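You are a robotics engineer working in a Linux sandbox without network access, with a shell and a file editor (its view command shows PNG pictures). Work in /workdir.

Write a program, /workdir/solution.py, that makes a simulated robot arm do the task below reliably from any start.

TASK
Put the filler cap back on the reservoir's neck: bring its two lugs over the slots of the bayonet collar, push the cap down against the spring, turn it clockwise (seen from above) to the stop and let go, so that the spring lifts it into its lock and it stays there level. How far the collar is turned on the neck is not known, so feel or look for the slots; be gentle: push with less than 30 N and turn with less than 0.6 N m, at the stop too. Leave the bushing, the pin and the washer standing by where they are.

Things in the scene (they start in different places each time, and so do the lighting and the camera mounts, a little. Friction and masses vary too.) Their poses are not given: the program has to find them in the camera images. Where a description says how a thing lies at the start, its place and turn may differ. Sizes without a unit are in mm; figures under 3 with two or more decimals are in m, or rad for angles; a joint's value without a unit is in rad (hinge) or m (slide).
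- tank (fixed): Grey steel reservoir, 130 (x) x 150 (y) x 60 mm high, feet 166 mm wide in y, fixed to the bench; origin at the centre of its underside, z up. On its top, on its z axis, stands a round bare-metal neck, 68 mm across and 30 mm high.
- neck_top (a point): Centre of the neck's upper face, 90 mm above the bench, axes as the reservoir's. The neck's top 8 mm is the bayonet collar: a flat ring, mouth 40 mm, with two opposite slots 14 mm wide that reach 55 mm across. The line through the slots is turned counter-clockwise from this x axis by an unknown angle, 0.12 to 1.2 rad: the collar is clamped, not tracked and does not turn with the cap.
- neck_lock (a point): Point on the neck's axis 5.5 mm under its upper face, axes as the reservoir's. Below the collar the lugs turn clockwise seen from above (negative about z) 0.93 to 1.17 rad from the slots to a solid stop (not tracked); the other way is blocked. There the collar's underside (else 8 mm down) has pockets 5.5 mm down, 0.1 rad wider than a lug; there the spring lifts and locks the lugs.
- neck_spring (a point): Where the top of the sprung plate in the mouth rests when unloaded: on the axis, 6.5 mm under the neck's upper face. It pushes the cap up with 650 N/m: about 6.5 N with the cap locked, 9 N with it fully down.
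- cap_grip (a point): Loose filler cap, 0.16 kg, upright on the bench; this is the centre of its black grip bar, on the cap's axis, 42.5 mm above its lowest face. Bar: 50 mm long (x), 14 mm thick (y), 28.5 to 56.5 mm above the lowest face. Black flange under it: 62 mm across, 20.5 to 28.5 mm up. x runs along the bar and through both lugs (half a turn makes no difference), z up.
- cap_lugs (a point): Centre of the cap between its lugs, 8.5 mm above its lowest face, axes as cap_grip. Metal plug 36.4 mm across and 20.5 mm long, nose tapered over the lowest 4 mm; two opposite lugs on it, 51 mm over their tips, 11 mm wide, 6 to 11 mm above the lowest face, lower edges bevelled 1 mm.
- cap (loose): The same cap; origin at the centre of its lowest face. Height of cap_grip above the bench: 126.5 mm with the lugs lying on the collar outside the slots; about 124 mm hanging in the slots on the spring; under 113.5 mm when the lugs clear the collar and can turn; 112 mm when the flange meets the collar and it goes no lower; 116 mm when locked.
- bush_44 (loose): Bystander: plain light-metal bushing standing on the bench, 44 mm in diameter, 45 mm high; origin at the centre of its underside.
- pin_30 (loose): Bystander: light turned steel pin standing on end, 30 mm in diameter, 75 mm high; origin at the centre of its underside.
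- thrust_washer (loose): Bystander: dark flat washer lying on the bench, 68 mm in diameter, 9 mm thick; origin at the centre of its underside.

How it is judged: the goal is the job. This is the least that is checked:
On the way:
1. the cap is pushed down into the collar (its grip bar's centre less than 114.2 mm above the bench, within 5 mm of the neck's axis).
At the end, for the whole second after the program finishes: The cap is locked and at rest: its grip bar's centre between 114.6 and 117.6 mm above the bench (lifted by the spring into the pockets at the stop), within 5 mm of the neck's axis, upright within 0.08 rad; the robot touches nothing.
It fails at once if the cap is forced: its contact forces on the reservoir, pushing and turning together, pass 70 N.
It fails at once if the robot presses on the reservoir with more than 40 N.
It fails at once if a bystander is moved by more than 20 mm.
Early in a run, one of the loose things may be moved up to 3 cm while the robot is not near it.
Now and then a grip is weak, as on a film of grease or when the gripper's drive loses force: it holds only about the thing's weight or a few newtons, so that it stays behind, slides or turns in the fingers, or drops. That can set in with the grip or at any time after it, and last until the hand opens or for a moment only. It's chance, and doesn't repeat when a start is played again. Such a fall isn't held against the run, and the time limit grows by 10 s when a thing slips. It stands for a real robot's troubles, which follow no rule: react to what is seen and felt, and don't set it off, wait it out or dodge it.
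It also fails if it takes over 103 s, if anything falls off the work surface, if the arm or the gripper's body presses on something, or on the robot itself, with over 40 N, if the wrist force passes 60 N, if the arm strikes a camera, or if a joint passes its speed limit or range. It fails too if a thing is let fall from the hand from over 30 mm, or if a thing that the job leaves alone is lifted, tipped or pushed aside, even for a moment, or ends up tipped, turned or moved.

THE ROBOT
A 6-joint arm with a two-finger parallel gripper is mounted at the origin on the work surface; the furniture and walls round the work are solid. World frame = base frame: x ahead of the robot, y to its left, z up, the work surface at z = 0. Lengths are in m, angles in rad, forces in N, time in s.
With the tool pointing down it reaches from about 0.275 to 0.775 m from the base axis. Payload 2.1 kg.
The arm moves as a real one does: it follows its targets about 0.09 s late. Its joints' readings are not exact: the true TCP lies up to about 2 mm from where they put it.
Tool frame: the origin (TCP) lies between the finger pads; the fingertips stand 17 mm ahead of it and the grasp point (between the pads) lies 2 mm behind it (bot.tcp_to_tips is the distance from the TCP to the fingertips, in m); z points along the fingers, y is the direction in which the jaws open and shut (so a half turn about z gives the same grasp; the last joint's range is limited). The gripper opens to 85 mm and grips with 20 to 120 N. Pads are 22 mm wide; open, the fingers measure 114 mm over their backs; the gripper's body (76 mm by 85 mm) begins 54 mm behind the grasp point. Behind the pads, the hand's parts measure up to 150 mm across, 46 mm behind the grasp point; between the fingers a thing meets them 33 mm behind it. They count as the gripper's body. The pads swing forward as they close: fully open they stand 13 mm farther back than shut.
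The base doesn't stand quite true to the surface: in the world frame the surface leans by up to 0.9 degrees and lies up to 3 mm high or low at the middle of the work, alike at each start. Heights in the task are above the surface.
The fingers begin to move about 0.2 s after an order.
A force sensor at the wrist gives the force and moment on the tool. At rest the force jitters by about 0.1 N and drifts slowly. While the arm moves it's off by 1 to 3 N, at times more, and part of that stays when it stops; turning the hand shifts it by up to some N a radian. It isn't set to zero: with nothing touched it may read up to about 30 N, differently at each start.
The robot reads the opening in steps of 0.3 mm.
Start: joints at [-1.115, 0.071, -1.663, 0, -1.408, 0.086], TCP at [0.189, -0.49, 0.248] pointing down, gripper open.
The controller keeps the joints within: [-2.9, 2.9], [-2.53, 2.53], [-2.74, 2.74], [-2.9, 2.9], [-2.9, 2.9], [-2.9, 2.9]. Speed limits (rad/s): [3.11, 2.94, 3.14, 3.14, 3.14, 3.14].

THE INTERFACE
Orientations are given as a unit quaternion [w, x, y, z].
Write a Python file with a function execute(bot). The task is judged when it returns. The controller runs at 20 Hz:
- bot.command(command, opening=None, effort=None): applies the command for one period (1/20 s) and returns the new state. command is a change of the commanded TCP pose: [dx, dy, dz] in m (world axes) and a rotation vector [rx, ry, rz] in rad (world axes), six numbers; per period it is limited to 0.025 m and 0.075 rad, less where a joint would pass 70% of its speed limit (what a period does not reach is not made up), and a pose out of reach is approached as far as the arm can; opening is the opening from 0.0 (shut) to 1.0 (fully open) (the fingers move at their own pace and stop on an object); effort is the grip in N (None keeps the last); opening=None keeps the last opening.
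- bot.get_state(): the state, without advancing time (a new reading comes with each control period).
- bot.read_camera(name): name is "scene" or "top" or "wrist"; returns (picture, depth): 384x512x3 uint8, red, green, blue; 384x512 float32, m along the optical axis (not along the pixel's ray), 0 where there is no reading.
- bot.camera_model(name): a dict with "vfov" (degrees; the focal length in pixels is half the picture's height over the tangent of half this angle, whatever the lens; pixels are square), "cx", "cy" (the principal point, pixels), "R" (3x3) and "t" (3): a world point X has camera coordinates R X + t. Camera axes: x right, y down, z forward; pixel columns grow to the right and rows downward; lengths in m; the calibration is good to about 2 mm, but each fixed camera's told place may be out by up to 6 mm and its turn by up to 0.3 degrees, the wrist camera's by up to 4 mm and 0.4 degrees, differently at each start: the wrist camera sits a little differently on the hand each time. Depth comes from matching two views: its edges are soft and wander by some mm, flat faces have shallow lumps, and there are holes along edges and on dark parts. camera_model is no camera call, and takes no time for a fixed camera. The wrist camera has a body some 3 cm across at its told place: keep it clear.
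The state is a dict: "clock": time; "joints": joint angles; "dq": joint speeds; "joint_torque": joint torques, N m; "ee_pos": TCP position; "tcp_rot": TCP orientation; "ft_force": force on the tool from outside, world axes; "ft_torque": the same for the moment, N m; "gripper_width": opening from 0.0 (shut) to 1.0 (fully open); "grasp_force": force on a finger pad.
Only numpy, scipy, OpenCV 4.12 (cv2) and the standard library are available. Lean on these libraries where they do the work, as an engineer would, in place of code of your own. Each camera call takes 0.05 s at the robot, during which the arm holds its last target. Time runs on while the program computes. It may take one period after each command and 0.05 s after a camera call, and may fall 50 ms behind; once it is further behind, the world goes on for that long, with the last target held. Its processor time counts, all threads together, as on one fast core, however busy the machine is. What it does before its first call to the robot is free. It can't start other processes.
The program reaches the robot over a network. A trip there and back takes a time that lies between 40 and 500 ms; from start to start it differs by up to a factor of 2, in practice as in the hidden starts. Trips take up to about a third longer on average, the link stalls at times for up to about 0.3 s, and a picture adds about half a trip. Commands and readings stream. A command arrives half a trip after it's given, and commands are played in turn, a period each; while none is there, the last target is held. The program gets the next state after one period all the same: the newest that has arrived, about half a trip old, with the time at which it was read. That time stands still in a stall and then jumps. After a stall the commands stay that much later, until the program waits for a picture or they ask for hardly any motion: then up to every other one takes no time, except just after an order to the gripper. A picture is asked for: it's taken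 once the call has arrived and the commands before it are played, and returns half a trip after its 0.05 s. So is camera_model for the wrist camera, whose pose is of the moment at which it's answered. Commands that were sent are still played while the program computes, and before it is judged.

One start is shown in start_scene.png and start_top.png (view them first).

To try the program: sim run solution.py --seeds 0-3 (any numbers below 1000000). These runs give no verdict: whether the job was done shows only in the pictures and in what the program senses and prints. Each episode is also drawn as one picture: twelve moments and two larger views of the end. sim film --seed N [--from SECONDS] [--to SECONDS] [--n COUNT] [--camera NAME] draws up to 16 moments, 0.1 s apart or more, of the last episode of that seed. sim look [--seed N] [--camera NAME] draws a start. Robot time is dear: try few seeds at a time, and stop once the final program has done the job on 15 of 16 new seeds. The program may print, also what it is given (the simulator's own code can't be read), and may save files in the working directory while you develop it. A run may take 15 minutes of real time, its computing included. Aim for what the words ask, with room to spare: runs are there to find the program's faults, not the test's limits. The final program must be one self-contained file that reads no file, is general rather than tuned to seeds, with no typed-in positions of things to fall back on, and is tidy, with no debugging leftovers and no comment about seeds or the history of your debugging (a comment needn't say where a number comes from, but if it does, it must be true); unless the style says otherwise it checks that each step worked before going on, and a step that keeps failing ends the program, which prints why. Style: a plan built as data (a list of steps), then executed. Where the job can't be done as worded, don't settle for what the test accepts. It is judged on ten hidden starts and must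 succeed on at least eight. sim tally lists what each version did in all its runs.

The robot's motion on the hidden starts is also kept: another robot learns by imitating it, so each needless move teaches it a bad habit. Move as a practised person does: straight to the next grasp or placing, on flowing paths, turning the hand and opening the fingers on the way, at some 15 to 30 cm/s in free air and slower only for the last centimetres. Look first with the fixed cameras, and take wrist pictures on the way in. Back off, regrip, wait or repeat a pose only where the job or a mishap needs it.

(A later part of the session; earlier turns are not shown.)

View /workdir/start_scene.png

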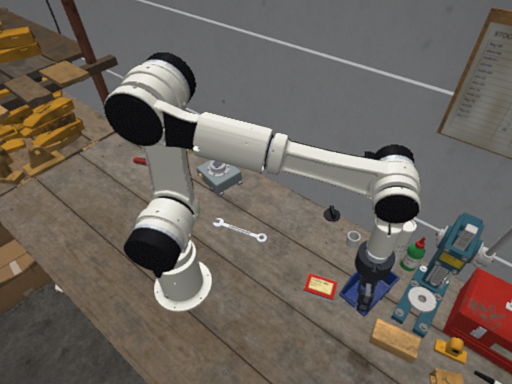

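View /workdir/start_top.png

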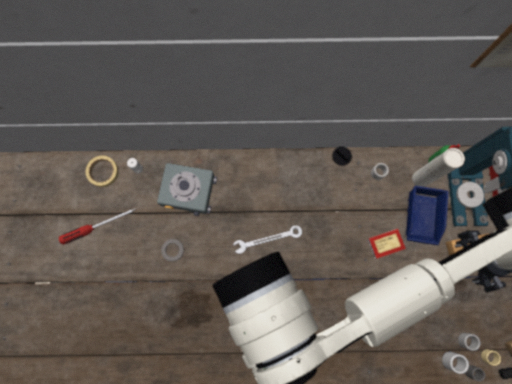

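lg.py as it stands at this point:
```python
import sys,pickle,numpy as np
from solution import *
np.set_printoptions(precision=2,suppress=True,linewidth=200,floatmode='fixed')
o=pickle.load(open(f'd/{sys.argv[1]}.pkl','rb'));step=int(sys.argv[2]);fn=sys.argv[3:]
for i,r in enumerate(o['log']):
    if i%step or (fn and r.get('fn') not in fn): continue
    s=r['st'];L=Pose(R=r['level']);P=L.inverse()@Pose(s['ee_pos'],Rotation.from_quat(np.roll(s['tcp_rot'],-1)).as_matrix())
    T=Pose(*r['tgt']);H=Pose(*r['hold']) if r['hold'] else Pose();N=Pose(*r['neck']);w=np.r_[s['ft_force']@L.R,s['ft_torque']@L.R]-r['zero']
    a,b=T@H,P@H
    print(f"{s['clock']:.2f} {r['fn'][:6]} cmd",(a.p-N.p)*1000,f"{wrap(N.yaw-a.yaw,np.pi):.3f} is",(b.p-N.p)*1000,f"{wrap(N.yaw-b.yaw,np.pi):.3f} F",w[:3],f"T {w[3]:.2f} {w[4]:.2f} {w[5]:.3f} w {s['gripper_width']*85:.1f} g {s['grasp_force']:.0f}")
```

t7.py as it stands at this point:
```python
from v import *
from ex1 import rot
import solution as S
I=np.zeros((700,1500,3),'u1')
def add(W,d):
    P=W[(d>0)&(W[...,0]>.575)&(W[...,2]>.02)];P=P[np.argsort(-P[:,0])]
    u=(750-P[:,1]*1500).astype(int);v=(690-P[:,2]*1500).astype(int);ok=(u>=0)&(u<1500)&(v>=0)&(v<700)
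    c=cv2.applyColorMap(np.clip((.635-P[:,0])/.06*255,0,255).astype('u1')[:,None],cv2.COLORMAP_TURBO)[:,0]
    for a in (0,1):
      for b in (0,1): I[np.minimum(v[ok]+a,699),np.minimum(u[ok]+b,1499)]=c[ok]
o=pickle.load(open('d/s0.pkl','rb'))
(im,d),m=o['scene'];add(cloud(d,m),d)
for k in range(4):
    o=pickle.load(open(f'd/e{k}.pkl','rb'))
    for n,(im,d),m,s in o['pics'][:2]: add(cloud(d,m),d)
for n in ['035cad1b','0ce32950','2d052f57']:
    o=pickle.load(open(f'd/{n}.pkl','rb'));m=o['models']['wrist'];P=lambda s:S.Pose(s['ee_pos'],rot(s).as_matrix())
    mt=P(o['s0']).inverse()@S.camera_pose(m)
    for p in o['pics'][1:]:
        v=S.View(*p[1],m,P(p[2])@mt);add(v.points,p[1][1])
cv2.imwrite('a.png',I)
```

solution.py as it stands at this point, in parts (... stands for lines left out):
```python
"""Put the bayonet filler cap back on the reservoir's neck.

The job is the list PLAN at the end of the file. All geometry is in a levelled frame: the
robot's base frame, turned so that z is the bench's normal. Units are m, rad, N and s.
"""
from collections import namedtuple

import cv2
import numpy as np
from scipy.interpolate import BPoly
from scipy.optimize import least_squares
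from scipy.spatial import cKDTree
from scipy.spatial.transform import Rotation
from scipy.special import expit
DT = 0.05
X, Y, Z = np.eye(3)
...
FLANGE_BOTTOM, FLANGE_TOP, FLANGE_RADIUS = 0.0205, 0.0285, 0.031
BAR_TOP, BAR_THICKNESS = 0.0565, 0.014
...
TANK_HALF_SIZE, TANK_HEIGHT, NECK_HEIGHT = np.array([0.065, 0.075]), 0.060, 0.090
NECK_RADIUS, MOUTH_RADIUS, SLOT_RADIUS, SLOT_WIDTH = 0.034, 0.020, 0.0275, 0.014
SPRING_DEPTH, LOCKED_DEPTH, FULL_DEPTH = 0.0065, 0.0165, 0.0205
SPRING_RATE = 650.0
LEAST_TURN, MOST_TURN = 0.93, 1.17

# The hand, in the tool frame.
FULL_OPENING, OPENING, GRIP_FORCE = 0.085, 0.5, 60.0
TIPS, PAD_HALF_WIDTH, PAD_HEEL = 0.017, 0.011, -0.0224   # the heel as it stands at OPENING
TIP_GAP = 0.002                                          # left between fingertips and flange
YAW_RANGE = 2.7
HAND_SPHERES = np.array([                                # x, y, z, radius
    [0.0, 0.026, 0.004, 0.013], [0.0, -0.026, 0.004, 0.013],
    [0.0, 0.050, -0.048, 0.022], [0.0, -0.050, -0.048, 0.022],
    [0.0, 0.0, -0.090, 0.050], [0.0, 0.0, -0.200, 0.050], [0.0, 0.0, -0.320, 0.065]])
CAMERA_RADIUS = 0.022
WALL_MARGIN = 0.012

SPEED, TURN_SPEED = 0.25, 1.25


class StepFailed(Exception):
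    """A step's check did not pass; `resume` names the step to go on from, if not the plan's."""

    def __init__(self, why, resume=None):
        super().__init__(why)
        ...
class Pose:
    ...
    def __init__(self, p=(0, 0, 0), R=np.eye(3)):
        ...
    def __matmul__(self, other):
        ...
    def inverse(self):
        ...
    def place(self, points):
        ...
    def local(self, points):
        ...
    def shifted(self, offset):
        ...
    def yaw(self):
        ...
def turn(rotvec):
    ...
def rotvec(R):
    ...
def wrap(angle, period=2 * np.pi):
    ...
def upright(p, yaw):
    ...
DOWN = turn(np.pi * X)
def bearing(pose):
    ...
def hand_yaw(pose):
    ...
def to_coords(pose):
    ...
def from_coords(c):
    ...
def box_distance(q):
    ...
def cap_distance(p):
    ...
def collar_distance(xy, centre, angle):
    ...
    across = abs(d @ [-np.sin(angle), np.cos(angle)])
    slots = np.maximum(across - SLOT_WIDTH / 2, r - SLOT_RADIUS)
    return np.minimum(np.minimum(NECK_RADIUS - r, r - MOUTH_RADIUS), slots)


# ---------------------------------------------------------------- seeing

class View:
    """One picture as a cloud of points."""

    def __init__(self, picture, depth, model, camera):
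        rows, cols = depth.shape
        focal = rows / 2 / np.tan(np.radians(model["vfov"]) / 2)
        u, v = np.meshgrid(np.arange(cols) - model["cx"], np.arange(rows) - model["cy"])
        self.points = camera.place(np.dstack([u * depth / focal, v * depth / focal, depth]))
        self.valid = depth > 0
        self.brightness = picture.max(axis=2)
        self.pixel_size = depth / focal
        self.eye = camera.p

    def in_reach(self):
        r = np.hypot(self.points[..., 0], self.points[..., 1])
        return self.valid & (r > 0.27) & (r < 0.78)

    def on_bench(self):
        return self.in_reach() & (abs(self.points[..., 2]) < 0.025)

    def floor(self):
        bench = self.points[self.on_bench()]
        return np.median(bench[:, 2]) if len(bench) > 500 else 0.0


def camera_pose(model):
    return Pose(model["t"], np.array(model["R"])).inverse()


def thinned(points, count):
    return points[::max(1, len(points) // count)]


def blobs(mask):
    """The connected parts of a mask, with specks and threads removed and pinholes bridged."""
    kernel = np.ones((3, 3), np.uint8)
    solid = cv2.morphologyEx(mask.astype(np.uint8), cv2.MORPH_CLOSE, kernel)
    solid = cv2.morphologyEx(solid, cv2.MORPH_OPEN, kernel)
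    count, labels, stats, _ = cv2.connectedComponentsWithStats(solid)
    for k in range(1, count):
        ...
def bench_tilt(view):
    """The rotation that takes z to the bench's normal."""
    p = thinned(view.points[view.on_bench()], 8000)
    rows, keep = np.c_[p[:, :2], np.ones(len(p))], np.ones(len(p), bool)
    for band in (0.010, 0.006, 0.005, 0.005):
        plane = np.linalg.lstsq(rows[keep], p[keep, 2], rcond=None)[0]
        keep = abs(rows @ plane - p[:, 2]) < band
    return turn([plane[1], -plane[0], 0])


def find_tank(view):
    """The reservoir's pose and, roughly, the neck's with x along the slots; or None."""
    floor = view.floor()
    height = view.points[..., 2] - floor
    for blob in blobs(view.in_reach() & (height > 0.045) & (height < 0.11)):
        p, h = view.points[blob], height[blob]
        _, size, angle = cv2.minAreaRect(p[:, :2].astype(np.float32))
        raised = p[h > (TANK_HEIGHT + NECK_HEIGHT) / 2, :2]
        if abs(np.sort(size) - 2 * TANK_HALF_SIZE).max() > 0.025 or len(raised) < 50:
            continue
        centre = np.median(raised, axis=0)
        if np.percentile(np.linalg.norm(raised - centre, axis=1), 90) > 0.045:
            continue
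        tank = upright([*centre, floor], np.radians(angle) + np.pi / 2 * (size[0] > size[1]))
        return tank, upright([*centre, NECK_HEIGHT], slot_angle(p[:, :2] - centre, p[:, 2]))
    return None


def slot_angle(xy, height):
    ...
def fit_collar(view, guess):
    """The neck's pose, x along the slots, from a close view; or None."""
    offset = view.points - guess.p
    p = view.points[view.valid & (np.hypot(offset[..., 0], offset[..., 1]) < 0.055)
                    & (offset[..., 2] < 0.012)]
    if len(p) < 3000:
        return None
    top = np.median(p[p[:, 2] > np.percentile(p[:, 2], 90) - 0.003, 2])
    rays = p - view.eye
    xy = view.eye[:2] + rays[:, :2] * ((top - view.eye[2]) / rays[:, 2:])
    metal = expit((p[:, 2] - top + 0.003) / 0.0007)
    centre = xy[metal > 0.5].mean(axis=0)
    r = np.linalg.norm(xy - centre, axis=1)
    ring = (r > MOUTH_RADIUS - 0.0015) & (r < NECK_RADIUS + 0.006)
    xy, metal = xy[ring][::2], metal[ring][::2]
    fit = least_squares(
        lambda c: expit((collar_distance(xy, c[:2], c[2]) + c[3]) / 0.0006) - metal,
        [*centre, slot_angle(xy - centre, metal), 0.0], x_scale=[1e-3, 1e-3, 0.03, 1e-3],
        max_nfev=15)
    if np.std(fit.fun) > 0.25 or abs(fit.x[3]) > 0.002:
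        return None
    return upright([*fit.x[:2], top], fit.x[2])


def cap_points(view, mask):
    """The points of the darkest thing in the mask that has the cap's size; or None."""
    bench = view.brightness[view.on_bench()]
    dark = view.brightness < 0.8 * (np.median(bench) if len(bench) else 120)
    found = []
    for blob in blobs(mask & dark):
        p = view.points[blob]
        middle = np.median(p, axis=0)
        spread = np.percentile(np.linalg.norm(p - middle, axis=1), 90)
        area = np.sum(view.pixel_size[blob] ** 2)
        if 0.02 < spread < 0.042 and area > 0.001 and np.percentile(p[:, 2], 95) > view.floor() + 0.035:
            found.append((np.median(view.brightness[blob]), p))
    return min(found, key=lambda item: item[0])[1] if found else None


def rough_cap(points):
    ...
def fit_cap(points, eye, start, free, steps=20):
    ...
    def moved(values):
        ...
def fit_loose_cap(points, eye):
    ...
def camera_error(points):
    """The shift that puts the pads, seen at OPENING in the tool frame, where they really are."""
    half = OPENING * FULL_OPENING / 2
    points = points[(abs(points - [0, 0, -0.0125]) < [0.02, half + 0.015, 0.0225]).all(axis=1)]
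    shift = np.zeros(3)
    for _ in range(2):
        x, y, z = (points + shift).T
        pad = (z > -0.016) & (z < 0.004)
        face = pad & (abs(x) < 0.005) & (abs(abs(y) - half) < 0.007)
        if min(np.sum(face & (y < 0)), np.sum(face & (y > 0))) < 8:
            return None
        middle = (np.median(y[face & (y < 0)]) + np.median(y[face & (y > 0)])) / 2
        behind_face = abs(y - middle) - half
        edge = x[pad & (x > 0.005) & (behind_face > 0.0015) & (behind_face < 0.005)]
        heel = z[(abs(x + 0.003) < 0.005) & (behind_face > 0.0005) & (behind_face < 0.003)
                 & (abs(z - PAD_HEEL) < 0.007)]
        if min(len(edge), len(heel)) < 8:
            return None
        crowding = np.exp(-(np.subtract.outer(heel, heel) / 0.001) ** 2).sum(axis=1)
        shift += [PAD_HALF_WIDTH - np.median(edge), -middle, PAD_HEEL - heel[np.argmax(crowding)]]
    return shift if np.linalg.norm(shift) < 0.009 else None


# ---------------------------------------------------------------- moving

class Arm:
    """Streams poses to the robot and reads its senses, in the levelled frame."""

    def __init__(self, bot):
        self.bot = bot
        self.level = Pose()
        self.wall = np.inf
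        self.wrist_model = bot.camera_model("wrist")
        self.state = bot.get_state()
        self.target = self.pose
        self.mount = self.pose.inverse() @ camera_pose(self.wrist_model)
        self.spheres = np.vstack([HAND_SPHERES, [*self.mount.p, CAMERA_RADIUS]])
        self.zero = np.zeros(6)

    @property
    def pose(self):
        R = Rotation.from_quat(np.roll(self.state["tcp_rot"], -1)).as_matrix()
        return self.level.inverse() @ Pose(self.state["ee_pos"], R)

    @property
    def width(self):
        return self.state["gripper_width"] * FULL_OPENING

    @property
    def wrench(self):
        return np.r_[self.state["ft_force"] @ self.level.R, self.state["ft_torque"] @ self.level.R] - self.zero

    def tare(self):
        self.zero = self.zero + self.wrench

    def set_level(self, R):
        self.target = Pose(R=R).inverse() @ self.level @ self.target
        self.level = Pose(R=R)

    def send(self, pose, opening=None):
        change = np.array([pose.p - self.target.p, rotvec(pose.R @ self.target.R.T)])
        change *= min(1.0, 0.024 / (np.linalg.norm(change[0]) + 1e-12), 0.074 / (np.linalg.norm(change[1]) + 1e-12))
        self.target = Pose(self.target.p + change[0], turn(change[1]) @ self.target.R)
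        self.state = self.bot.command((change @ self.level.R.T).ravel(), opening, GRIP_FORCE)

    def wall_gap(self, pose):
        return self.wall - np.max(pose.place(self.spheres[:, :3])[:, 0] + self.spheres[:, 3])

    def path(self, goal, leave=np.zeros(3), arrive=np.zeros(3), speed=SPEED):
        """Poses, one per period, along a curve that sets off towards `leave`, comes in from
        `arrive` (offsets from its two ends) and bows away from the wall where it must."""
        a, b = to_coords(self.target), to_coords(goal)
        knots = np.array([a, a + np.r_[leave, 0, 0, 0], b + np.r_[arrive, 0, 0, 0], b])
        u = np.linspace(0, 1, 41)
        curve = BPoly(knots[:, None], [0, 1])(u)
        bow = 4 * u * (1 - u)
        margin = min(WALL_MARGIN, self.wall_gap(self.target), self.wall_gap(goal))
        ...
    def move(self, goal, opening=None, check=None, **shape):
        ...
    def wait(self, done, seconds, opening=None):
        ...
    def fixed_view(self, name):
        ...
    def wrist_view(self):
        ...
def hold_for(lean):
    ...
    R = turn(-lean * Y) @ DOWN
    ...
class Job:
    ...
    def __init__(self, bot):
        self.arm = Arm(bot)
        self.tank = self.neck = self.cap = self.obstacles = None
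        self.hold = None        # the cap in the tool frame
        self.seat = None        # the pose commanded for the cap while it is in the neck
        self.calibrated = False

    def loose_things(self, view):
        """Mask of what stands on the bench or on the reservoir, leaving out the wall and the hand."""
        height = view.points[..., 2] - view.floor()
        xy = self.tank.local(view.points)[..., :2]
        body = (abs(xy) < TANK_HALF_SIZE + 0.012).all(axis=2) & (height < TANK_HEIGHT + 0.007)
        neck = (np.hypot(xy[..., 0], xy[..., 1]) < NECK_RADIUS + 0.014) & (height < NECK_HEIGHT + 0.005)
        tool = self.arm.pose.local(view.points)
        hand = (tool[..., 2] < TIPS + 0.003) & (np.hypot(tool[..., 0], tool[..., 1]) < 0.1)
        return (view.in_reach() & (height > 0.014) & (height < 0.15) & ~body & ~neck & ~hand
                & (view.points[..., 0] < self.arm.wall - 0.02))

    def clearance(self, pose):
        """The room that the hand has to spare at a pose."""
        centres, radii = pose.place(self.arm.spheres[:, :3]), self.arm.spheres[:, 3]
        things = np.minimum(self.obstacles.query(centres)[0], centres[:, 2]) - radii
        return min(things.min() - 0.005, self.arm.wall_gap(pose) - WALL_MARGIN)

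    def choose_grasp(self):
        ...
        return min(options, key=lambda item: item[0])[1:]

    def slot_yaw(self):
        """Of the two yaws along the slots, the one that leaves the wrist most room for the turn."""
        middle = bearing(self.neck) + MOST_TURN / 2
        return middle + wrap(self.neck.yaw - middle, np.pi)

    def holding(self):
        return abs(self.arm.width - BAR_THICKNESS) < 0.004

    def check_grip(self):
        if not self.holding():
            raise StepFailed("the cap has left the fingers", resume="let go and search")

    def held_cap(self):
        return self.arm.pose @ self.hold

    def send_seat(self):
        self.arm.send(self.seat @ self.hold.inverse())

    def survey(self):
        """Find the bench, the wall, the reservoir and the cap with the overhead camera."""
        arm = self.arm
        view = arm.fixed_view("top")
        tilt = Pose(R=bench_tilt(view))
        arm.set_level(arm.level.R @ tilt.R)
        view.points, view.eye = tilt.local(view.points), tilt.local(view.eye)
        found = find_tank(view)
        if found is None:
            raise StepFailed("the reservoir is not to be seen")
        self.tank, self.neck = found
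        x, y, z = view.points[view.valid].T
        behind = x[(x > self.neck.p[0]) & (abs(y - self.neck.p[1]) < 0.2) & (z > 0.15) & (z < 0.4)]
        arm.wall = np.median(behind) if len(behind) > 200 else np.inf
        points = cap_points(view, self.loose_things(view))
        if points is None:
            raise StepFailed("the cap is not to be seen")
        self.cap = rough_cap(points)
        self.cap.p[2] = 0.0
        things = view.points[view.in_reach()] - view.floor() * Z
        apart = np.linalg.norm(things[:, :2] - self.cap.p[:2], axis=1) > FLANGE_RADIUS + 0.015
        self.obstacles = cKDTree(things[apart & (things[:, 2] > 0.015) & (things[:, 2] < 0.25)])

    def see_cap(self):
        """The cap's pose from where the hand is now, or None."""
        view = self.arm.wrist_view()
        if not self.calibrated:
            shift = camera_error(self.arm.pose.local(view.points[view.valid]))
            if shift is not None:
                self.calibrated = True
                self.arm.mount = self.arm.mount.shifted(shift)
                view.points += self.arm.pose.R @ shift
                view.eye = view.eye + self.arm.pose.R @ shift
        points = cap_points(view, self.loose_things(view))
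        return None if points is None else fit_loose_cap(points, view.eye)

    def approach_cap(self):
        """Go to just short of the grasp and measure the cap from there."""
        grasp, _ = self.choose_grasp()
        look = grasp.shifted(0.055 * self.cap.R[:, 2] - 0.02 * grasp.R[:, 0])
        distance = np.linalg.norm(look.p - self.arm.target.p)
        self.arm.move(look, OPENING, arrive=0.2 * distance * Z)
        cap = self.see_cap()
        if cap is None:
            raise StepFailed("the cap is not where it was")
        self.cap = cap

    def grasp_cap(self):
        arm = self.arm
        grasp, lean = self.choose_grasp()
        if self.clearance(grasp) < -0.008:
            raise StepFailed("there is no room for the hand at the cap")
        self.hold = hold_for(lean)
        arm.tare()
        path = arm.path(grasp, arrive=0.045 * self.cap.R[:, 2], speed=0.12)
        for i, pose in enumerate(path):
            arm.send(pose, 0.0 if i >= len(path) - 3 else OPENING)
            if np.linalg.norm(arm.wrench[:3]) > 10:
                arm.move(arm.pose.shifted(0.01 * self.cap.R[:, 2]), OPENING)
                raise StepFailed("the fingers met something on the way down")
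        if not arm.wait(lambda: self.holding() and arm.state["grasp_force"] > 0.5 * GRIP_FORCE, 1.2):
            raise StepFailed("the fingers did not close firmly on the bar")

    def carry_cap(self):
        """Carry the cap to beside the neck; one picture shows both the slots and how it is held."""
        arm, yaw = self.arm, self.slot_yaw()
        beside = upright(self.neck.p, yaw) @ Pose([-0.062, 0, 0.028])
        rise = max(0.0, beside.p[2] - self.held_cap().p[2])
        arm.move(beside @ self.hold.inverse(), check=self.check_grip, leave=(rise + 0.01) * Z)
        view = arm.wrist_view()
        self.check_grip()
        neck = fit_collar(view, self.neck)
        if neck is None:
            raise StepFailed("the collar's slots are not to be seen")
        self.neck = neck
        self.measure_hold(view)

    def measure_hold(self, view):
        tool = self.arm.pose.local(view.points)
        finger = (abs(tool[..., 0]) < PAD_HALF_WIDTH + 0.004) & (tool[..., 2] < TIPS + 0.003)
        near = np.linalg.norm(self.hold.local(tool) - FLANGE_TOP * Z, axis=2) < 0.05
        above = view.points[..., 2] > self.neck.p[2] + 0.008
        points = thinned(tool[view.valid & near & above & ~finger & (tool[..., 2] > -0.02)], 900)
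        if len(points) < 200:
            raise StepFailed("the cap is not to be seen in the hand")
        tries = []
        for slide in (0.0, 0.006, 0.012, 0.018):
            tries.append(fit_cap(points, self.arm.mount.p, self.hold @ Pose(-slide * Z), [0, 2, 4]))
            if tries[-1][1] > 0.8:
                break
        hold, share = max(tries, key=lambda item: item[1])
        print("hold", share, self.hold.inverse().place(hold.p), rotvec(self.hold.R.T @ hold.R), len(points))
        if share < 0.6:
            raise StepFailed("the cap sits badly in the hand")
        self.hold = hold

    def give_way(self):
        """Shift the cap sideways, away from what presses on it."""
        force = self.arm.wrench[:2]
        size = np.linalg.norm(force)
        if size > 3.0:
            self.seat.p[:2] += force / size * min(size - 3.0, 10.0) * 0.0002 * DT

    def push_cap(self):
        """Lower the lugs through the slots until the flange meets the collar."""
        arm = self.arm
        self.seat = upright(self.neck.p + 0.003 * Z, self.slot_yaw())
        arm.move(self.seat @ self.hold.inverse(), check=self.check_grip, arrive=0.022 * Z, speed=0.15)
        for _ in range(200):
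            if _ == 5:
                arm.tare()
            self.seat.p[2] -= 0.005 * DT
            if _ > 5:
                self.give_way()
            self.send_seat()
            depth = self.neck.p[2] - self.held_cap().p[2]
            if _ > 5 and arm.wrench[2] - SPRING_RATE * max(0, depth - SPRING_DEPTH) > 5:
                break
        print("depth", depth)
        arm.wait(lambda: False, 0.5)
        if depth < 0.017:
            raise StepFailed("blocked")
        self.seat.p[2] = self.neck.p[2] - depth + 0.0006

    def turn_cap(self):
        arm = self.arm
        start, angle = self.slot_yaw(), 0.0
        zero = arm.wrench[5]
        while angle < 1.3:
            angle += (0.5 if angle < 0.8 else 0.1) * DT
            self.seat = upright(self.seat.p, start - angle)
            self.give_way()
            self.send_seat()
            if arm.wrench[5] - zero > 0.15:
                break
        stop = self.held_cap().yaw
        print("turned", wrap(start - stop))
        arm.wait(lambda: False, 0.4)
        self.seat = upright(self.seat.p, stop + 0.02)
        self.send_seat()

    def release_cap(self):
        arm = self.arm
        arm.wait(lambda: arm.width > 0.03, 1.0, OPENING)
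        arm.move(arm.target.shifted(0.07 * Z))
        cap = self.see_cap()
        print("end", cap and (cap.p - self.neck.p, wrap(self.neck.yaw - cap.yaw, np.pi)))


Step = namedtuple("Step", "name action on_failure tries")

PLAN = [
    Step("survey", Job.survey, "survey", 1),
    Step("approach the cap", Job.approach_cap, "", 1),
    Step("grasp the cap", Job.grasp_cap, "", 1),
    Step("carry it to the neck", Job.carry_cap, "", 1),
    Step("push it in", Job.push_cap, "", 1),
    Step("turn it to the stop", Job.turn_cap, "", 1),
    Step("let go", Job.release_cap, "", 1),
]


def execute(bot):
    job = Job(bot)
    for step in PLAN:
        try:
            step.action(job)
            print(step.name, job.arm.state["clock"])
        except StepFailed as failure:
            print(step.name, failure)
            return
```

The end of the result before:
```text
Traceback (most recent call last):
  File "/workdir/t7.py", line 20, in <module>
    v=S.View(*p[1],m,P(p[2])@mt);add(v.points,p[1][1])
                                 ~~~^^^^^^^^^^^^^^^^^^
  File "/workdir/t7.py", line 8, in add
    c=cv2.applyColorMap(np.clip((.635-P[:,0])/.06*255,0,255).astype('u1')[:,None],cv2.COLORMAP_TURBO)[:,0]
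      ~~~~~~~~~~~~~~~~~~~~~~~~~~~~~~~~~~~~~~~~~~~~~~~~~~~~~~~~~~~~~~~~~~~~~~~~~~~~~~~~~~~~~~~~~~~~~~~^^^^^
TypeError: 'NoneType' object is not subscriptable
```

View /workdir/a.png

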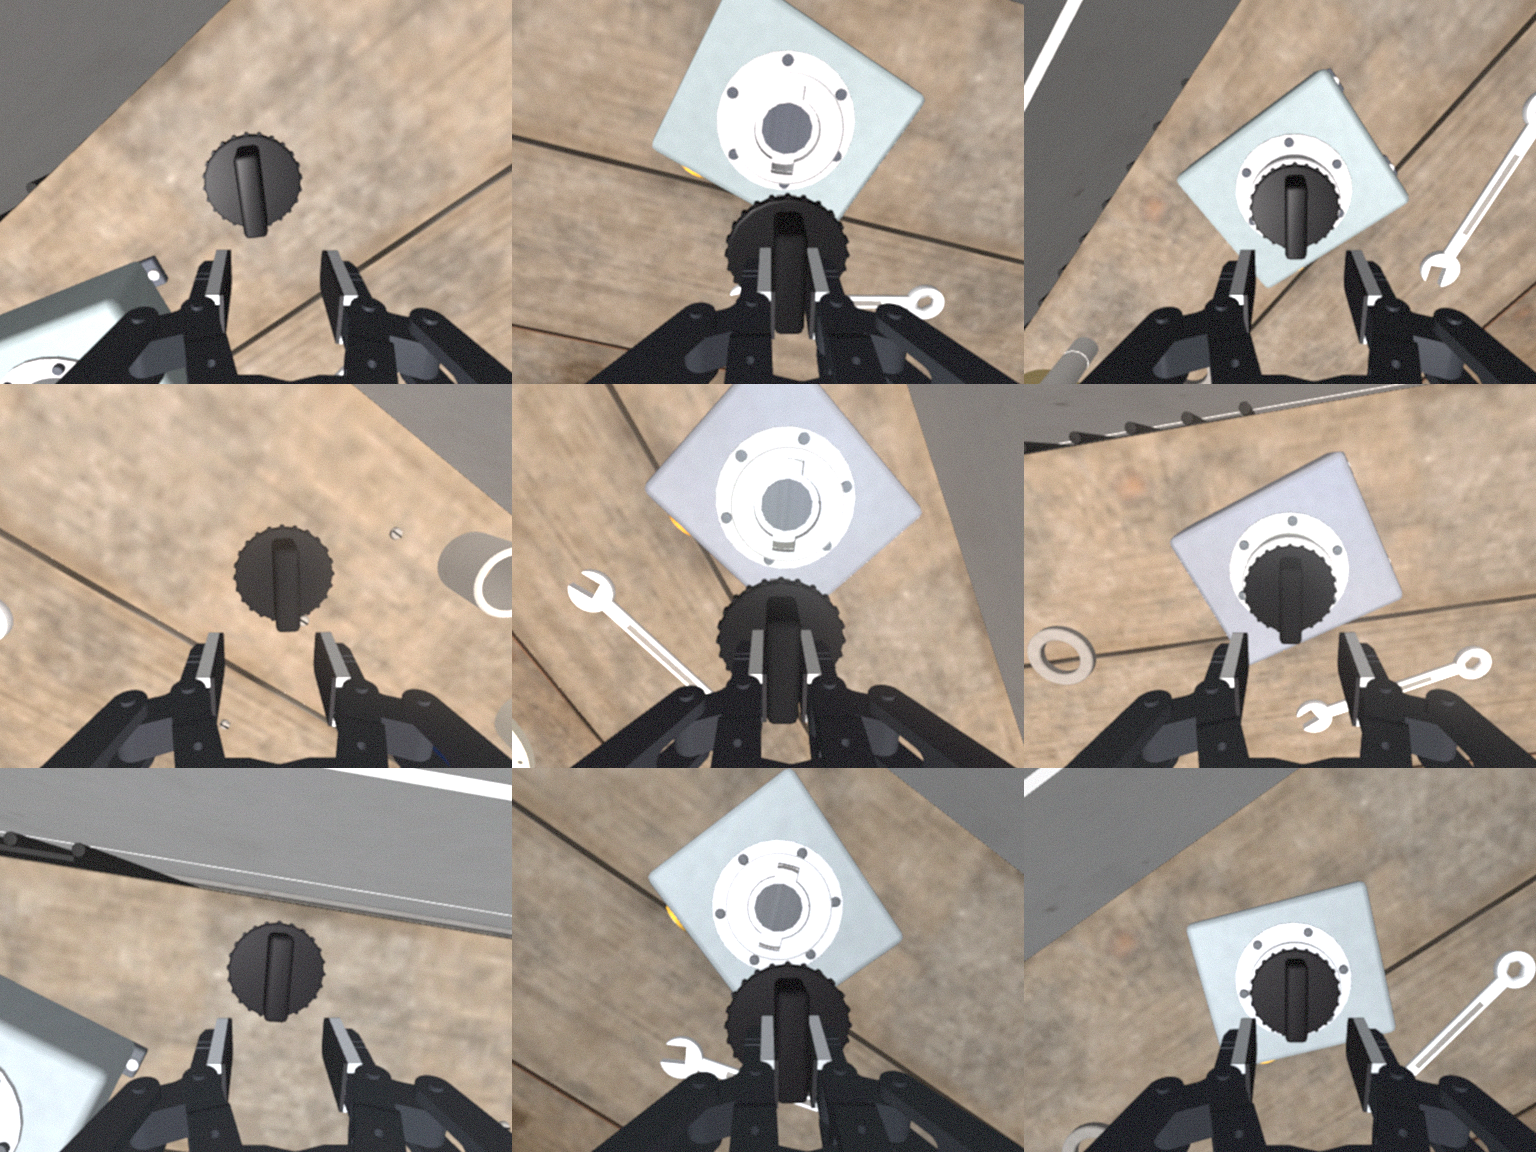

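```bash
cd /workdir; sed -i 's/;P=P\[np.argsort(-P\[:,0\])\]/;P=P[np.argsort(-P[:,0])]\n    if not len(P): return/' t7.py; python3 t7.py
```

View /workdir/a.png

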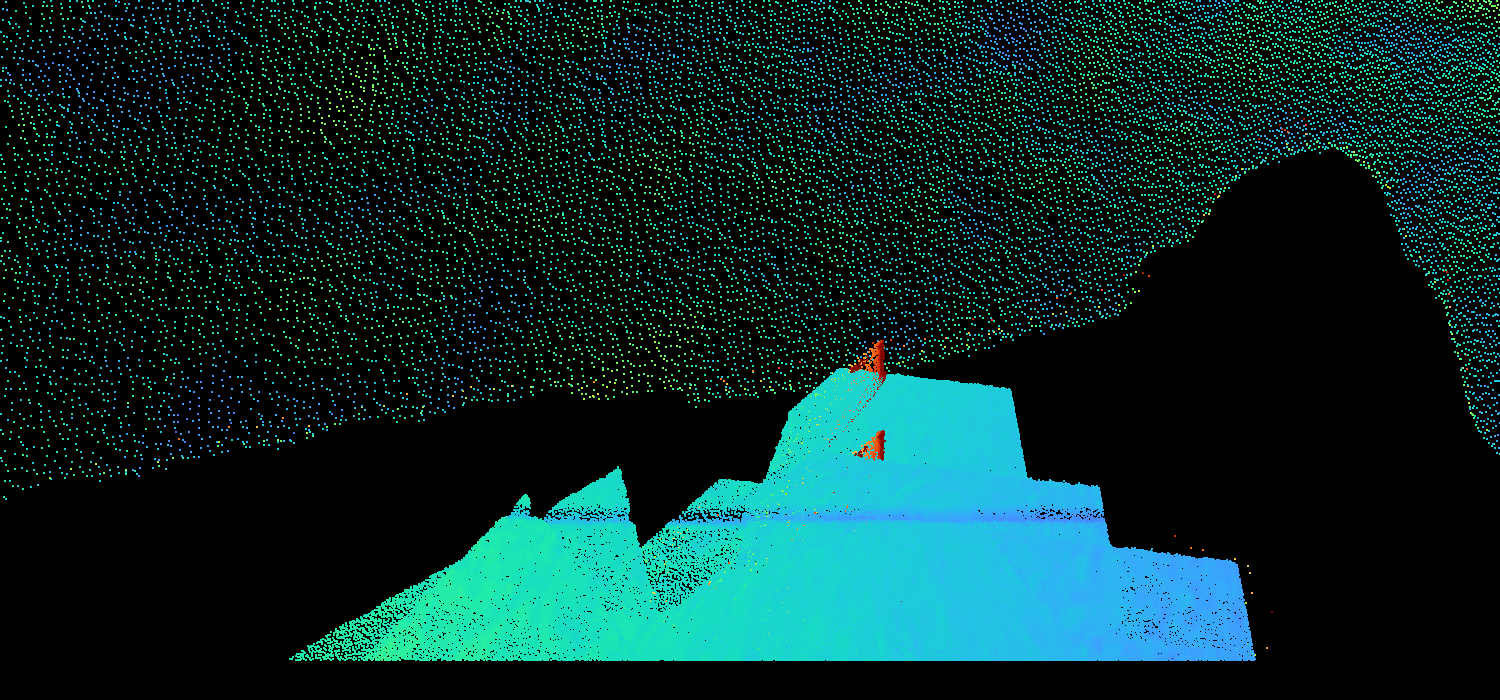

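```bash
cd /workdir; python3 lg.py 035cad1b 1 carry_cap | tail -9| cut -c1-150
python3 - <<'E'
s=open('solution.py').read()
def rep(a,b):
    global s
    assert s.count(a)==1,a
    s=s.replace(a,b)
def between(a,b,new):
    global s
    i=s.index(a);j=s.index(b,i) if b else len(s)
    s=s[:i]+new+s[j:]
rep("from collections import namedtuple\n","from collections import Counter, deque, namedtuple\nfrom functools import cached_property\n")
rep("0.085, 0.5, 60.0","0.085, 0.5, 30.0")
rep("TIP_GAP = 0.002 ","TIP_GAP = 0.0015")
rep("WALL_MARGIN = 0.012","WALL_MARGIN = 0.015")
rep("SPEED, TURN_SPEED = 0.25, 1.25\n","""# Speeds in free air, in the neck, and while feeling for a contact. The arm is stiff and its
# senses come late, so the last ones are what keeps the force and the moment low.
SPEED, TURN_SPEED = 0.25, 1.25
PUSH_SPEED, TWIST_SPEED = 0.014, 0.8
PUSH_CREEP, TWIST_CREEP = 0.003, 0.09
""")
between("class View:","def camera_pose",'''class View:
    """One picture as a cloud of points."""

    def __init__(self, picture, depth, model, camera):
        rows, cols = depth.shape
        focal = rows / 2 / np.tan(np.radians(model["vfov"]) / 2)
        lens = np.array([[focal, 0, model["cx"]], [0, focal, model["cy"]], [0, 0, 1]])
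        v, u = np.indices(depth.shape, np.float32)
        self.points = cv2.transform(cv2.merge([u * depth, v * depth, depth]),
                                    np.c_[camera.R @ np.linalg.inv(lens), camera.p])
        self.valid = depth > 0
        self.brightness = np.maximum(np.maximum(picture[..., 0], picture[..., 1]), picture[..., 2])
        self.pixel_size = depth / np.float32(focal)
        self.eye = camera.p
        self.in_reach = self.valid & (abs(self.distance_from([0, 0]) - 0.525) < 0.25)
        self.on_bench = self.in_reach & (abs(self.points[..., 2]) < 0.025)

    def distance_from(self, xy):
        return cv2.magnitude(self.points[..., 0] - np.float32(xy[0]), self.points[..., 1] - np.float32(xy[1]))

    def seen_from(self, frame):
        back = frame.inverse()
        return cv2.transform(self.points, np.c_[back.R, back.p])

    def correct(self, frame):
        self.points, self.eye = self.seen_from(frame), frame.local(self.eye)

    @cached_property
    def floor(self):
        bench = self.points[..., 2][self.on_bench]
        return float(np.median(bench[::7])) if len(bench) > 500 else 0.0


''')
s=s.replace("view.on_bench()","view.on_bench").replace("view.in_reach()","view.in_reach").replace("view.floor()","view.floor")
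rep("""    floor = view.floor
    height = view.points[..., 2] - floor
""","""    height = view.points[..., 2] - view.floor
""")
rep("upright([*centre, floor]","upright([*centre, view.floor]")
rep("""    offset = view.points - guess.p
    p = view.points[view.valid & (np.hypot(offset[..., 0], offset[..., 1]) < 0.055)
                    & (offset[..., 2] < 0.012)]
""","""    p = view.points[view.valid & (view.distance_from(guess.p) < 0.055)
                    & (view.points[..., 2] < guess.p[2] + 0.010)].astype(float)
""")
rep("""    bench = view.brightness[view.on_bench]
""","""    bench = view.brightness[view.on_bench][::7]
""")
rep("""        p = view.points[blob]
        middle""","""        p = view.points[blob].astype(float)
        middle""")
rep("""        if 0.02 < spread < 0.042 and area > 0.001 and np.percentile(p[:, 2], 95) > view.floor + 0.035:
""","""        height = np.percentile(p[:, 2], 95) - view.floor
        if 0.02 < spread < 0.042 and area > 0.001 and height > 0.035:
""")
rep("""    points = points[(abs(points - [0, 0, -0.0125])""","""    points = points[points[:, 2] < 0.01]
    points = points[(abs(points - [0, 0, -0.0125])""")
between("    def send(self","    def wall_gap",'''    def send(self, pose, opening=None):
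        shift, twist = pose.p - self.target.p, rotvec(pose.R @ self.target.R.T)
        change = np.array([shift, twist]) / max(1, np.linalg.norm(shift) / 0.024, np.linalg.norm(twist) / 0.074)
        self.target = Pose(self.target.p + change[0], turn(change[1]) @ self.target.R)
        clock = self.state["clock"]
        self.state = self.bot.command((change @ self.level.R.T).ravel(), opening, GRIP_FORCE)
        self.fresh = self.state["clock"] > clock

    def creep(self, speed, lead, most_lead):
        """The next step towards a contact: none in a stall, little while the readings lag behind."""
        return self.fresh * speed * DT * (1.0 if lead < most_lead else 0.25)

''')
rep("        self.zero = np.zeros(6)\n","        self.zero = np.zeros(6)\n        self.fresh = True\n")
between("    @property\n    def wrench","    def set_level",'''    @property
    def force(self):
        return self.state["ft_force"] @ self.level.R - self.zero

    @property
    def twist(self):
        """The moment about the hand's axis, counter-clockwise from above; it has an offset."""
        return -self.state["ft_torque"] @ self.level.R @ self.pose.R[:, 2]

    def tare(self):
        self.zero = self.zero + self.force

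''')
rep("self.zero = np.zeros(6)","self.zero = np.zeros(3)")
between("    def loose_things","    def clearance",'''    def loose_things(self, view):
        """Mask of what stands on the bench or on the reservoir, leaving out the wall and the hand."""
        x, y, height = cv2.split(view.seen_from(Pose([*self.tank.p[:2], view.floor], self.tank.R)))
        half = TANK_HALF_SIZE + 0.012
        body = (abs(x) < half[0]) & (abs(y) < half[1]) & (height < TANK_HEIGHT + 0.007)
        neck = (cv2.magnitude(x, y) < NECK_RADIUS + 0.014) & (height < NECK_HEIGHT + 0.005)
        x, y, ahead = cv2.split(view.seen_from(self.arm.pose))
        hand = (ahead < TIPS + 0.003) & (cv2.magnitude(x, y) < 0.1)
        return (view.in_reach & (height > 0.014) & (height < 0.15) & ~body & ~neck & ~hand
                & (view.points[..., 0] < self.arm.wall - 0.02))

''')
rep("        view.points, view.eye = tilt.local(view.points), tilt.local(view.eye)\n","        view.correct(tilt)\n")
rep("""        x, y, z = view.points[view.valid].T
        behind = x[(x""","""        x, y, z = cv2.split(view.points)
        behind = x[view.valid & (x""")
between("        things = view.points[view.in_reach]","    def see_cap",'''        things = (view.in_reach & (z > view.floor + 0.015) & (z < 0.25)
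                  & (view.distance_from(self.cap.p) > FLANGE_RADIUS + 0.015))
        self.obstacles = cKDTree(view.points[things][::2] - view.floor * Z)

''')
between("    def holding","    def survey",'''    def holding(self):
        return abs(self.arm.width - BAR_THICKNESS) < 0.004

    def check_grip(self):
        if self.arm.width < BAR_THICKNESS - 0.004:
            raise StepFailed("the cap has left the fingers", resume="search for the cap")

    def held_cap(self):
        return self.arm.pose @ self.hold

    def depth(self, cap):
        return self.neck.p[2] - cap.p[2]

    def turned(self, cap):
        """How far the lugs are clockwise from the slots."""
        return wrap(self.neck.yaw - cap.yaw - MOST_TURN / 2, np.pi) + MOST_TURN / 2

    def in_collar(self, cap):
        """Whether the lugs are in the slots or under the collar."""
        return (np.linalg.norm(cap.p[:2] - self.neck.p[:2]) < 0.006 and self.depth(cap) > SPRING_DEPTH - 0.002
                and (abs(self.turned(cap)) < 0.08 or self.depth(cap) > 0.012))

    def send_seat(self, slack, opening=None):
        """Command the cap's pose, giving way sideways to a force of more than `slack`."""
        force = self.arm.force[:2]
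        size = np.linalg.norm(force)
        if size > slack and self.arm.fresh:
            self.seat.p[:2] += force / size * min(size - slack, 10.0) * 0.0002 * DT
        self.arm.send(self.seat @ self.hold.inverse(), opening)

''')
between("    def see_cap",None,'''    def see_cap(self):
        """The cap's pose from where the open hand is now, or None."""
        arm = self.arm
        view = arm.wrist_view()
        if not self.calibrated:
            shift = camera_error(view.seen_from(arm.pose)[view.valid])
            if shift is not None:
                self.calibrated = True
                arm.mount = arm.mount.shifted(shift)
                view.correct(Pose(-arm.pose.R @ shift))
        points = cap_points(view, self.loose_things(view))
        return None if points is None else fit_loose_cap(points, view.eye)

    def search_cap(self):
        """After a mishap: open the hand, rise, and look for the cap from ever farther away."""
        arm = self.arm
        arm.wait(lambda: arm.width > BAR_THICKNESS + 0.006, 1.0, OPENING)
        start = arm.target
        yaw = hand_yaw(start)
        between = np.array([*(start.p[:2] + self.cap.p[:2]) / 2, 0.0])
        for height, back in ((0.21, 0.0), (0.32, 0.05)):
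            look = from_coords([*(between + height * Z - back * X), 0, 0, yaw])
            look = look.shifted(min(0, arm.wall_gap(look) - WALL_MARGIN) * X)
            arm.move(look, OPENING, leave=0.04 * Z)
            cap = self.see_cap()
            if cap is not None:
                self.cap = cap
                return
        for name in ("top", "scene"):
            view = arm.fixed_view(name)
            points = cap_points(view, self.loose_things(view))
            if points is not None:
                self.cap = rough_cap(points)
                return
        raise StepFailed("no camera finds the cap")

    def approach_cap(self):
        """Go to just short of the grasp and measure the cap from there."""
        grasp, _ = self.choose_grasp()
        look = grasp.shifted(0.055 * self.cap.R[:, 2] - 0.02 * grasp.R[:, 0])
        distance = np.linalg.norm(look.p - self.arm.target.p)
        self.arm.move(look, OPENING, arrive=0.2 * distance * Z)
        cap = self.see_cap()
        if cap is None:
            raise StepFailed("the cap is not where it was")
        self.cap = cap

    def grasp_cap(self):
        """Close on the bar with the fingertips just over the flange."""
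        arm, axis = self.arm, self.cap.R[:, 2]
        grasp, lean = self.choose_grasp()
        if axis[2] < 0.3 or self.clearance(grasp) < -0.010:
            raise StepFailed("the cap lies so that the hand cannot get at its bar")
        self.hold = hold_for(lean)
        arm.tare()
        path = arm.path(grasp, arrive=0.045 * axis, speed=0.12)
        for i, pose in enumerate(path):
            arm.send(pose, 0.0 if i >= len(path) - 3 else OPENING)
            if arm.force @ axis > 10:
                arm.move(arm.pose.shifted(0.01 * axis), OPENING)
                raise StepFailed("the fingers met something on the way down")
        if not arm.wait(lambda: self.holding() and arm.state["grasp_force"] > 0.5 * GRIP_FORCE, 1.2):
            raise StepFailed("the fingers did not close firmly on the bar")
        self.seat = arm.target @ self.hold
        return "push it down" if self.in_collar(self.cap) else None

    def carry_cap(self):
        """Carry the cap to beside the neck; one picture shows both the slots and how it is held."""
        arm, cap = self.arm, self.arm.target @ self.hold
        if np.linalg.norm(cap.p[:2] - self.neck.p[:2]) < 0.02:
            arm.move(arm.target.shifted((max(0, self.depth(cap)) + 0.006) * Z), check=self.check_grip, speed=0.03)
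        beside = upright(self.neck.p, self.slot_yaw()) @ Pose([-0.064, 0, 0.028])
        rise = max(0.0, beside.p[2] - (arm.target @ self.hold).p[2])
        arm.move(beside @ self.hold.inverse(), check=self.check_grip, leave=(rise + 0.01) * Z)
        view = arm.wrist_view()
        self.check_grip()
        self.measure_hold(view)
        neck = fit_collar(view, self.neck)
        if neck is None:
            raise StepFailed("the collar's slots are not to be seen")
        self.neck = neck

    def measure_hold(self, view):
        """Find how the cap has slid or swung between the pads."""
        tool = view.seen_from(self.arm.pose)
        points = tool[view.valid & (view.points[..., 2] > self.neck.p[2] + 0.010) & (tool[..., 2] > -0.02)]
        finger = (abs(points[:, 0]) < PAD_HALF_WIDTH + 0.004) & (points[:, 2] < TIPS + 0.003)
        near = np.linalg.norm(self.hold.local(points) - FLANGE_TOP * Z, axis=1) < 0.055
        points = thinned(points[near & ~finger].astype(float), 900)
        if len(points) < 200:
            raise StepFailed("the cap is not in the hand", resume="search for the cap")
        tries = []
        for slide in (0.0, 0.006, 0.012, 0.018, 0.024):
            tries.append(fit_cap(points, self.arm.mount.p, self.hold @ Pose(-slide * Z), [0, 2, 4]))
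            if tries[-1][1] > 0.8:
                break
        hold, share = max(tries, key=lambda item: item[1])
        if share < 0.6:
            raise StepFailed("the cap's place in the hand cannot be made out")
        self.hold = hold

    def align_cap(self):
        """Bring the lugs over the slots, the nose just above the mouth."""
        self.seat = upright(self.neck.p + 0.004 * Z, self.slot_yaw())
        self.arm.tare()
        self.arm.move(self.seat @ self.hold.inverse(), check=self.check_grip, arrive=0.024 * Z, speed=0.15)

    def push_cap(self):
        """Lower the cap against the spring until the flange meets the collar."""
        arm = self.arm
        play = self.hold.inverse().place(TIPS * Z)[2] - FLANGE_TOP    # how far it could slide up the pads
        while self.depth(self.seat) < FULL_DEPTH + play + 0.005:
            self.check_grip()
            depth = self.depth(self.held_cap())
            if depth < -0.001 and np.linalg.norm(arm.force) < 4:
                arm.tare()
            push = arm.force[2]
            excess = push - SPRING_RATE * np.clip(depth - SPRING_DEPTH, 0, FULL_DEPTH - SPRING_DEPTH)
            if excess > 4.5:
                break
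            lead = self.depth(self.seat) - depth
            far = self.depth(self.seat) < FULL_DEPTH - 0.002 and push < 6
            sliding = depth > FULL_DEPTH and push < 3.5
            if far or sliding:
                self.seat.p[2] -= arm.creep(PUSH_SPEED, lead, 0.004)
            else:
                self.seat.p[2] -= arm.creep(PUSH_CREEP, lead, 0.0016)
            self.send_seat(slack=4.0)
        else:
            raise StepFailed("the flange never met the collar", resume="let go")
        self.seat.p[2] = self.neck.p[2] - depth
        self.send_seat(slack=4.0)
        if depth < FULL_DEPTH - 0.003:
            under = abs(self.turned(self.seat)) > 0.1
            raise StepFailed(f"the cap stuck {depth * 1000:.0f} mm down", resume="let go" if under else None)

    def turn_cap(self):
        """Turn clockwise: softly until the lugs are under the collar, then briskly, then softly
        over the stretch where the stop may be."""
        arm = self.arm
        arm.wait(lambda: arm.force[2] < SPRING_RATE * (FULL_DEPTH - SPRING_DEPTH) + 4, 0.4)
        recent = deque([arm.twist], maxlen=12)
        soft_from, speed = LEAST_TURN - 0.04, 0.0
        while self.turned(self.seat) < MOST_TURN + 0.10:
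            self.check_grip()
            angle, felt = self.turned(self.seat), self.turned(self.held_cap())
            if arm.twist - np.median(recent) > (0.08 if felt > soft_from else 0.16):
                break
            if arm.fresh:
                recent.append(arm.twist)
            if angle < 0.11:
                speed = 1.6 * TWIST_CREEP
                step = arm.creep(speed, angle - felt, 0.045)
            elif angle < soft_from:
                speed = min(speed + 3.0 * DT, TWIST_SPEED, np.sqrt(5.0 * (soft_from - angle)) + TWIST_CREEP / 2)
                step = min(speed * DT, soft_from - angle + 1e-4)
            else:
                step = arm.creep(TWIST_CREEP, angle - felt, 0.025)
            self.seat.R = turn(-step * Z) @ self.seat.R
            self.send_seat(slack=12.0)
        else:
            raise StepFailed("no stop was felt")
        self.seat.R = turn((angle - felt + 0.012) * Z) @ self.seat.R
        self.send_seat(slack=12.0)
        if felt < soft_from:
            raise StepFailed(f"the cap jammed after {felt:.2f} rad")

    def release_cap(self):
        """Open the hand, so that the spring lifts the lugs into their pockets, and rise clear."""
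        arm = self.arm
        if not arm.wait(lambda: arm.width > BAR_THICKNESS + 0.008, 1.5, OPENING):
            raise StepFailed("the hand does not open")
        clear = arm.target.shifted(0.07 * Z)
        arm.move(clear.shifted(-0.012 * clear.R[:, 0]), OPENING, leave=0.04 * Z, speed=0.18)

    def check_lock(self):
        """Locked means on the axis, turned to the stop and lifted to the pockets' height."""
        cap = self.see_cap()
        if cap is None:
            raise StepFailed("the cap is not to be seen on the neck", resume="search for the cap")
        self.cap = cap
        depth, angle = self.depth(cap), self.turned(cap)
        if not (self.in_collar(cap) and -0.003 < depth - LOCKED_DEPTH < 0.0012 and angle > LEAST_TURN - 0.13):
            raise StepFailed(f"the cap is not locked: {depth * 1000:.1f} mm down, turned {angle:.2f} rad")
        print(f"The cap is locked: {depth * 1000:.1f} mm down, turned {angle:.2f} rad.")


# A step is followed by `then`, unless its action names another; after a failure the run goes on
# from `otherwise`. It ends when one step has failed `tries` times.
Step = namedtuple("Step", "name action then otherwise tries")

PLAN = [
    Step("survey", Job.survey, "approach the cap", "survey", 3),
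    Step("approach the cap", Job.approach_cap, "grasp the cap", "search for the cap", 4),
    Step("grasp the cap", Job.grasp_cap, "carry it to the neck", "search for the cap", 4),
    Step("carry it to the neck", Job.carry_cap, "align the lugs", "carry it to the neck", 5),
    Step("align the lugs", Job.align_cap, "push it down", "search for the cap", 3),
    Step("push it down", Job.push_cap, "turn it to the stop", "carry it to the neck", 4),
    Step("turn it to the stop", Job.turn_cap, "let go", "let go", 4),
    Step("let go", Job.release_cap, "check the lock", "let go", 2),
    Step("check the lock", Job.check_lock, None, "grasp the cap", 4),
    Step("search for the cap", Job.search_cap, "approach the cap", "search for the cap", 2),
]


def execute(bot):
    job, failures = Job(bot), Counter()
    steps = {step.name: step for step in PLAN}
    step = PLAN[0]
    while step:
        try:
            following = step.action(job) or step.then
        except StepFailed as failure:
            failures[step.name] += 1
            print(f"Step '{step.name}' failed at {job.arm.state['clock']:.1f} s: {failure}.")
            if failures[step.name] >= step.tries:
                print(f"Giving up: that step has failed {step.tries} times.")
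                return
            following = failure.resume or step.otherwise
        step = steps.get(following)
''')
open('solution.py','w').write(s)
w=open('wrap.txt').read()
w=w.replace("r.update(zero=j.arm.zero,","r.update(zero=np.r_[j.arm.zero,0,0,0],")
w=w.replace("    _pk.dump","""    L=[x for x in r.log if x.get('fn') in('push_cap','turn_cap')]
    if L:
        Fz=[(x['st']['ft_force']@x['level']-x['zero'][:3]) for x in L]
        tw=[-x['st']['ft_torque']@Rotation.from_quat(np.roll(x['st']['tcp_rot'],-1)).as_matrix()[:,2] for x in r.log]
        it=[i for i,x in enumerate(r.log) if x.get('fn')=='turn_cap']
        if it: print('peak push %.1f lateral %.1f twist %.2f'%(max(f[2] for f in Fz),max(np.hypot(*f[:2]) for f in Fz),max(tw[it[0]:it[-1]+10])-tw[min(it[-1]+22,len(tw)-1)]),'slide',j.hold.inverse().place(TIPS*Z)*1000-[0,0,28.5],'mingrip',min(x['st']['grasp_force'] for x in r.log if x.get('fn') in('carry_cap','align_cap','push_cap','turn_cap')))
    print(' '.join('%s@%.1f'%(x['fn'][:5],x['st']['clock']) for i,x in enumerate(r.log) if i==0 or x['fn']!=r.log[i-1]['fn']))
    _pk.dump""")
open('wrap.txt','w').write(w)
E
cat > dev.sh <<'E'
cat solution.py wrap.txt $2 > dev.py; sim run dev.py --seeds $1 | grep -v -e drawn -e printed: | sed 's/(forces smoothed.*limit)//' | tee out.txt
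E
sh dev.sh 0-3
```

```text
9.88 carry_ cmd [-48.18 -40.30  27.80] 0.107 is [-18.95 -97.35  21.87] 0.361 F [  2.65  -0.34 -11.32] T 0.16 -0.43 -0.022 w 13.6 g 25
9.93 carry_ cmd [-52.08 -32.26  28.09] 0.071 is [-24.00 -89.77  22.20] 0.324 F [  1.81  -0.35 -11.31] T 0.21 -0.35 -0.027 w 13.6 g 25
9.99 carry_ cmd [-55.17 -25.91  28.17] 0.043 is [-30.27 -77.95  23.71] 0.272 F [  0.94   1.78 -10.04] T 0.29 -0.30 -0.028 w 13.6 g 25
10.03 carry_ cmd [-57.37 -21.37  28.14] 0.022 is [-34.50 -68.75  25.25] 0.232 F [  1.02   2.75 -10.12] T 0.34 -0.28 -0.025 w 13.6 g 25
10.08 carry_ cmd [-58.75 -18.53  28.08] 0.010 is [-39.35 -57.79  26.99] 0.184 F [  1.16   1.81 -10.36] T 0.35 -0.27 -0.033 w 13.6 g 25
10.13 carry_ cmd [-59.47 -17.04  28.03] 0.003 is [-44.00 -47.45  28.24] 0.140 F [  1.30   1.54 -10.27] T 0.37 -0.25 -0.038 w 13.6 g 25
10.18 carry_ cmd [-59.75 -16.47  28.01] 0.001 is [-48.28 -38.21  28.99] 0.100 F [  0.44   1.75 -10.41] T 0.38 -0.23 -0.046 w 13.6 g 20
10.24 carry_ cmd [-59.81 -16.35  28.00] 0.000 is [-52.53 -29.32  29.30] 0.061 F [ -0.62   1.89 -11.23] T 0.45 -0.13 -0.041 w 13.3 g 23
10.29 carry_ cmd [-59.81 -16.35  28.00] 0.000 is [-55.31 -23.67  29.31] 0.036 F [  1.22   2.22 -10.76] T 0.41 -0.19 -0.044 w 13.3 g 23
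seed 0: ran (22.36 s, 0.16 s of it while the program computed)
  peaks : {'wrist_N': 19.82, 'joint_speed': 0.36}
    Step 'carry it to the neck' failed at 5.7 s: the cap has left the fingers.
    The cap is locked: 15.1 mm down, turned 0.94 rad.
    log 2d052f57 mount [ 0.0016 -0.0019  0.0024] lean -0.25945536842568295 neck [0.4207 0.095  0.0894] cap [0.421  0.0942 0.0743] wall 0.62508833
    peak push 20.6 lateral 7.8 twist 0.28 slide [ 0.0942 -0.      4.6307] mingrip 0.0
    appro@0.4 grasp@3.6 carry@5.1 searc@5.7 appro@7.5 grasp@8.8 carry@10.3 align@12.3 push_@13.3 turn_@16.1 relea@19.2 check@20.6
seed 1: ran (19.94 s, 0.64 s of it while the program computed)
  peaks : {'wrist_N': 19.1, 'joint_speed': 0.26}
    The cap is locked: 15.8 mm down, turned 1.17 rad.
    log 0ce32950 mount [0.001  0.0018 0.0022] lean -0.0023008608893778978 neck [0.4493 0.089  0.0898] cap [0.4495 0.0888 0.074 ] wall 0.6158813
    peak push 19.8 lateral 7.1 twist 0.41 slide [-0.2651 -0.      2.5154] mingrip 32.85394906997681
    appro@0.8 grasp@3.3 carry@4.7 align@6.9 push_@7.9 turn_@10.8 relea@16.9 check@18.3
seed 2: ran (17.51 s, 0.16 s of it while the program computed)
  peaks : {'wrist_N': 18.88, 'joint_speed': 0.26}
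    The cap is locked: 16.2 mm down, turned 1.02 rad.
    log 035cad1b mount [ 0.0031 -0.0014  0.0006] lean -0.003966366043209414 neck [0.4459 0.1023 0.0886] cap [0.4457 0.1016 0.0724] wall 0.625787
    peak push 20.0 lateral 5.2 twist 0.29 slide [ 0.4602 -0.      2.3103] mingrip 32.37607955932617
    appro@0.3 grasp@3.2 carry@4.7 align@6.6 push_@7.6 turn_@10.4 relea@14.6 check@15.9
seed 3: ran (20.39 s, 0.21 s of it while the program computed)
  peaks : {'wrist_N': 17.62, 'joint_speed': 0.25}
    The cap is locked: 16.0 mm down, turned 1.16 rad.
    log 28d7528e mount [-0.0005 -0.0011  0.0024] lean -0.005070262066960443 neck [0.481  0.0438 0.0906] cap [0.4804 0.0437 0.0746] wall 0.61950564
    peak push 18.8 lateral 6.4 twist 0.47 slide [ 0.0385 -0.      2.3308] mingrip 31.326953172683716
    appro@0.4 grasp@3.3 carry@4.8 align@6.6 push_@7.6 turn_@10.6 relea@17.3 check@18.7
4 run
```

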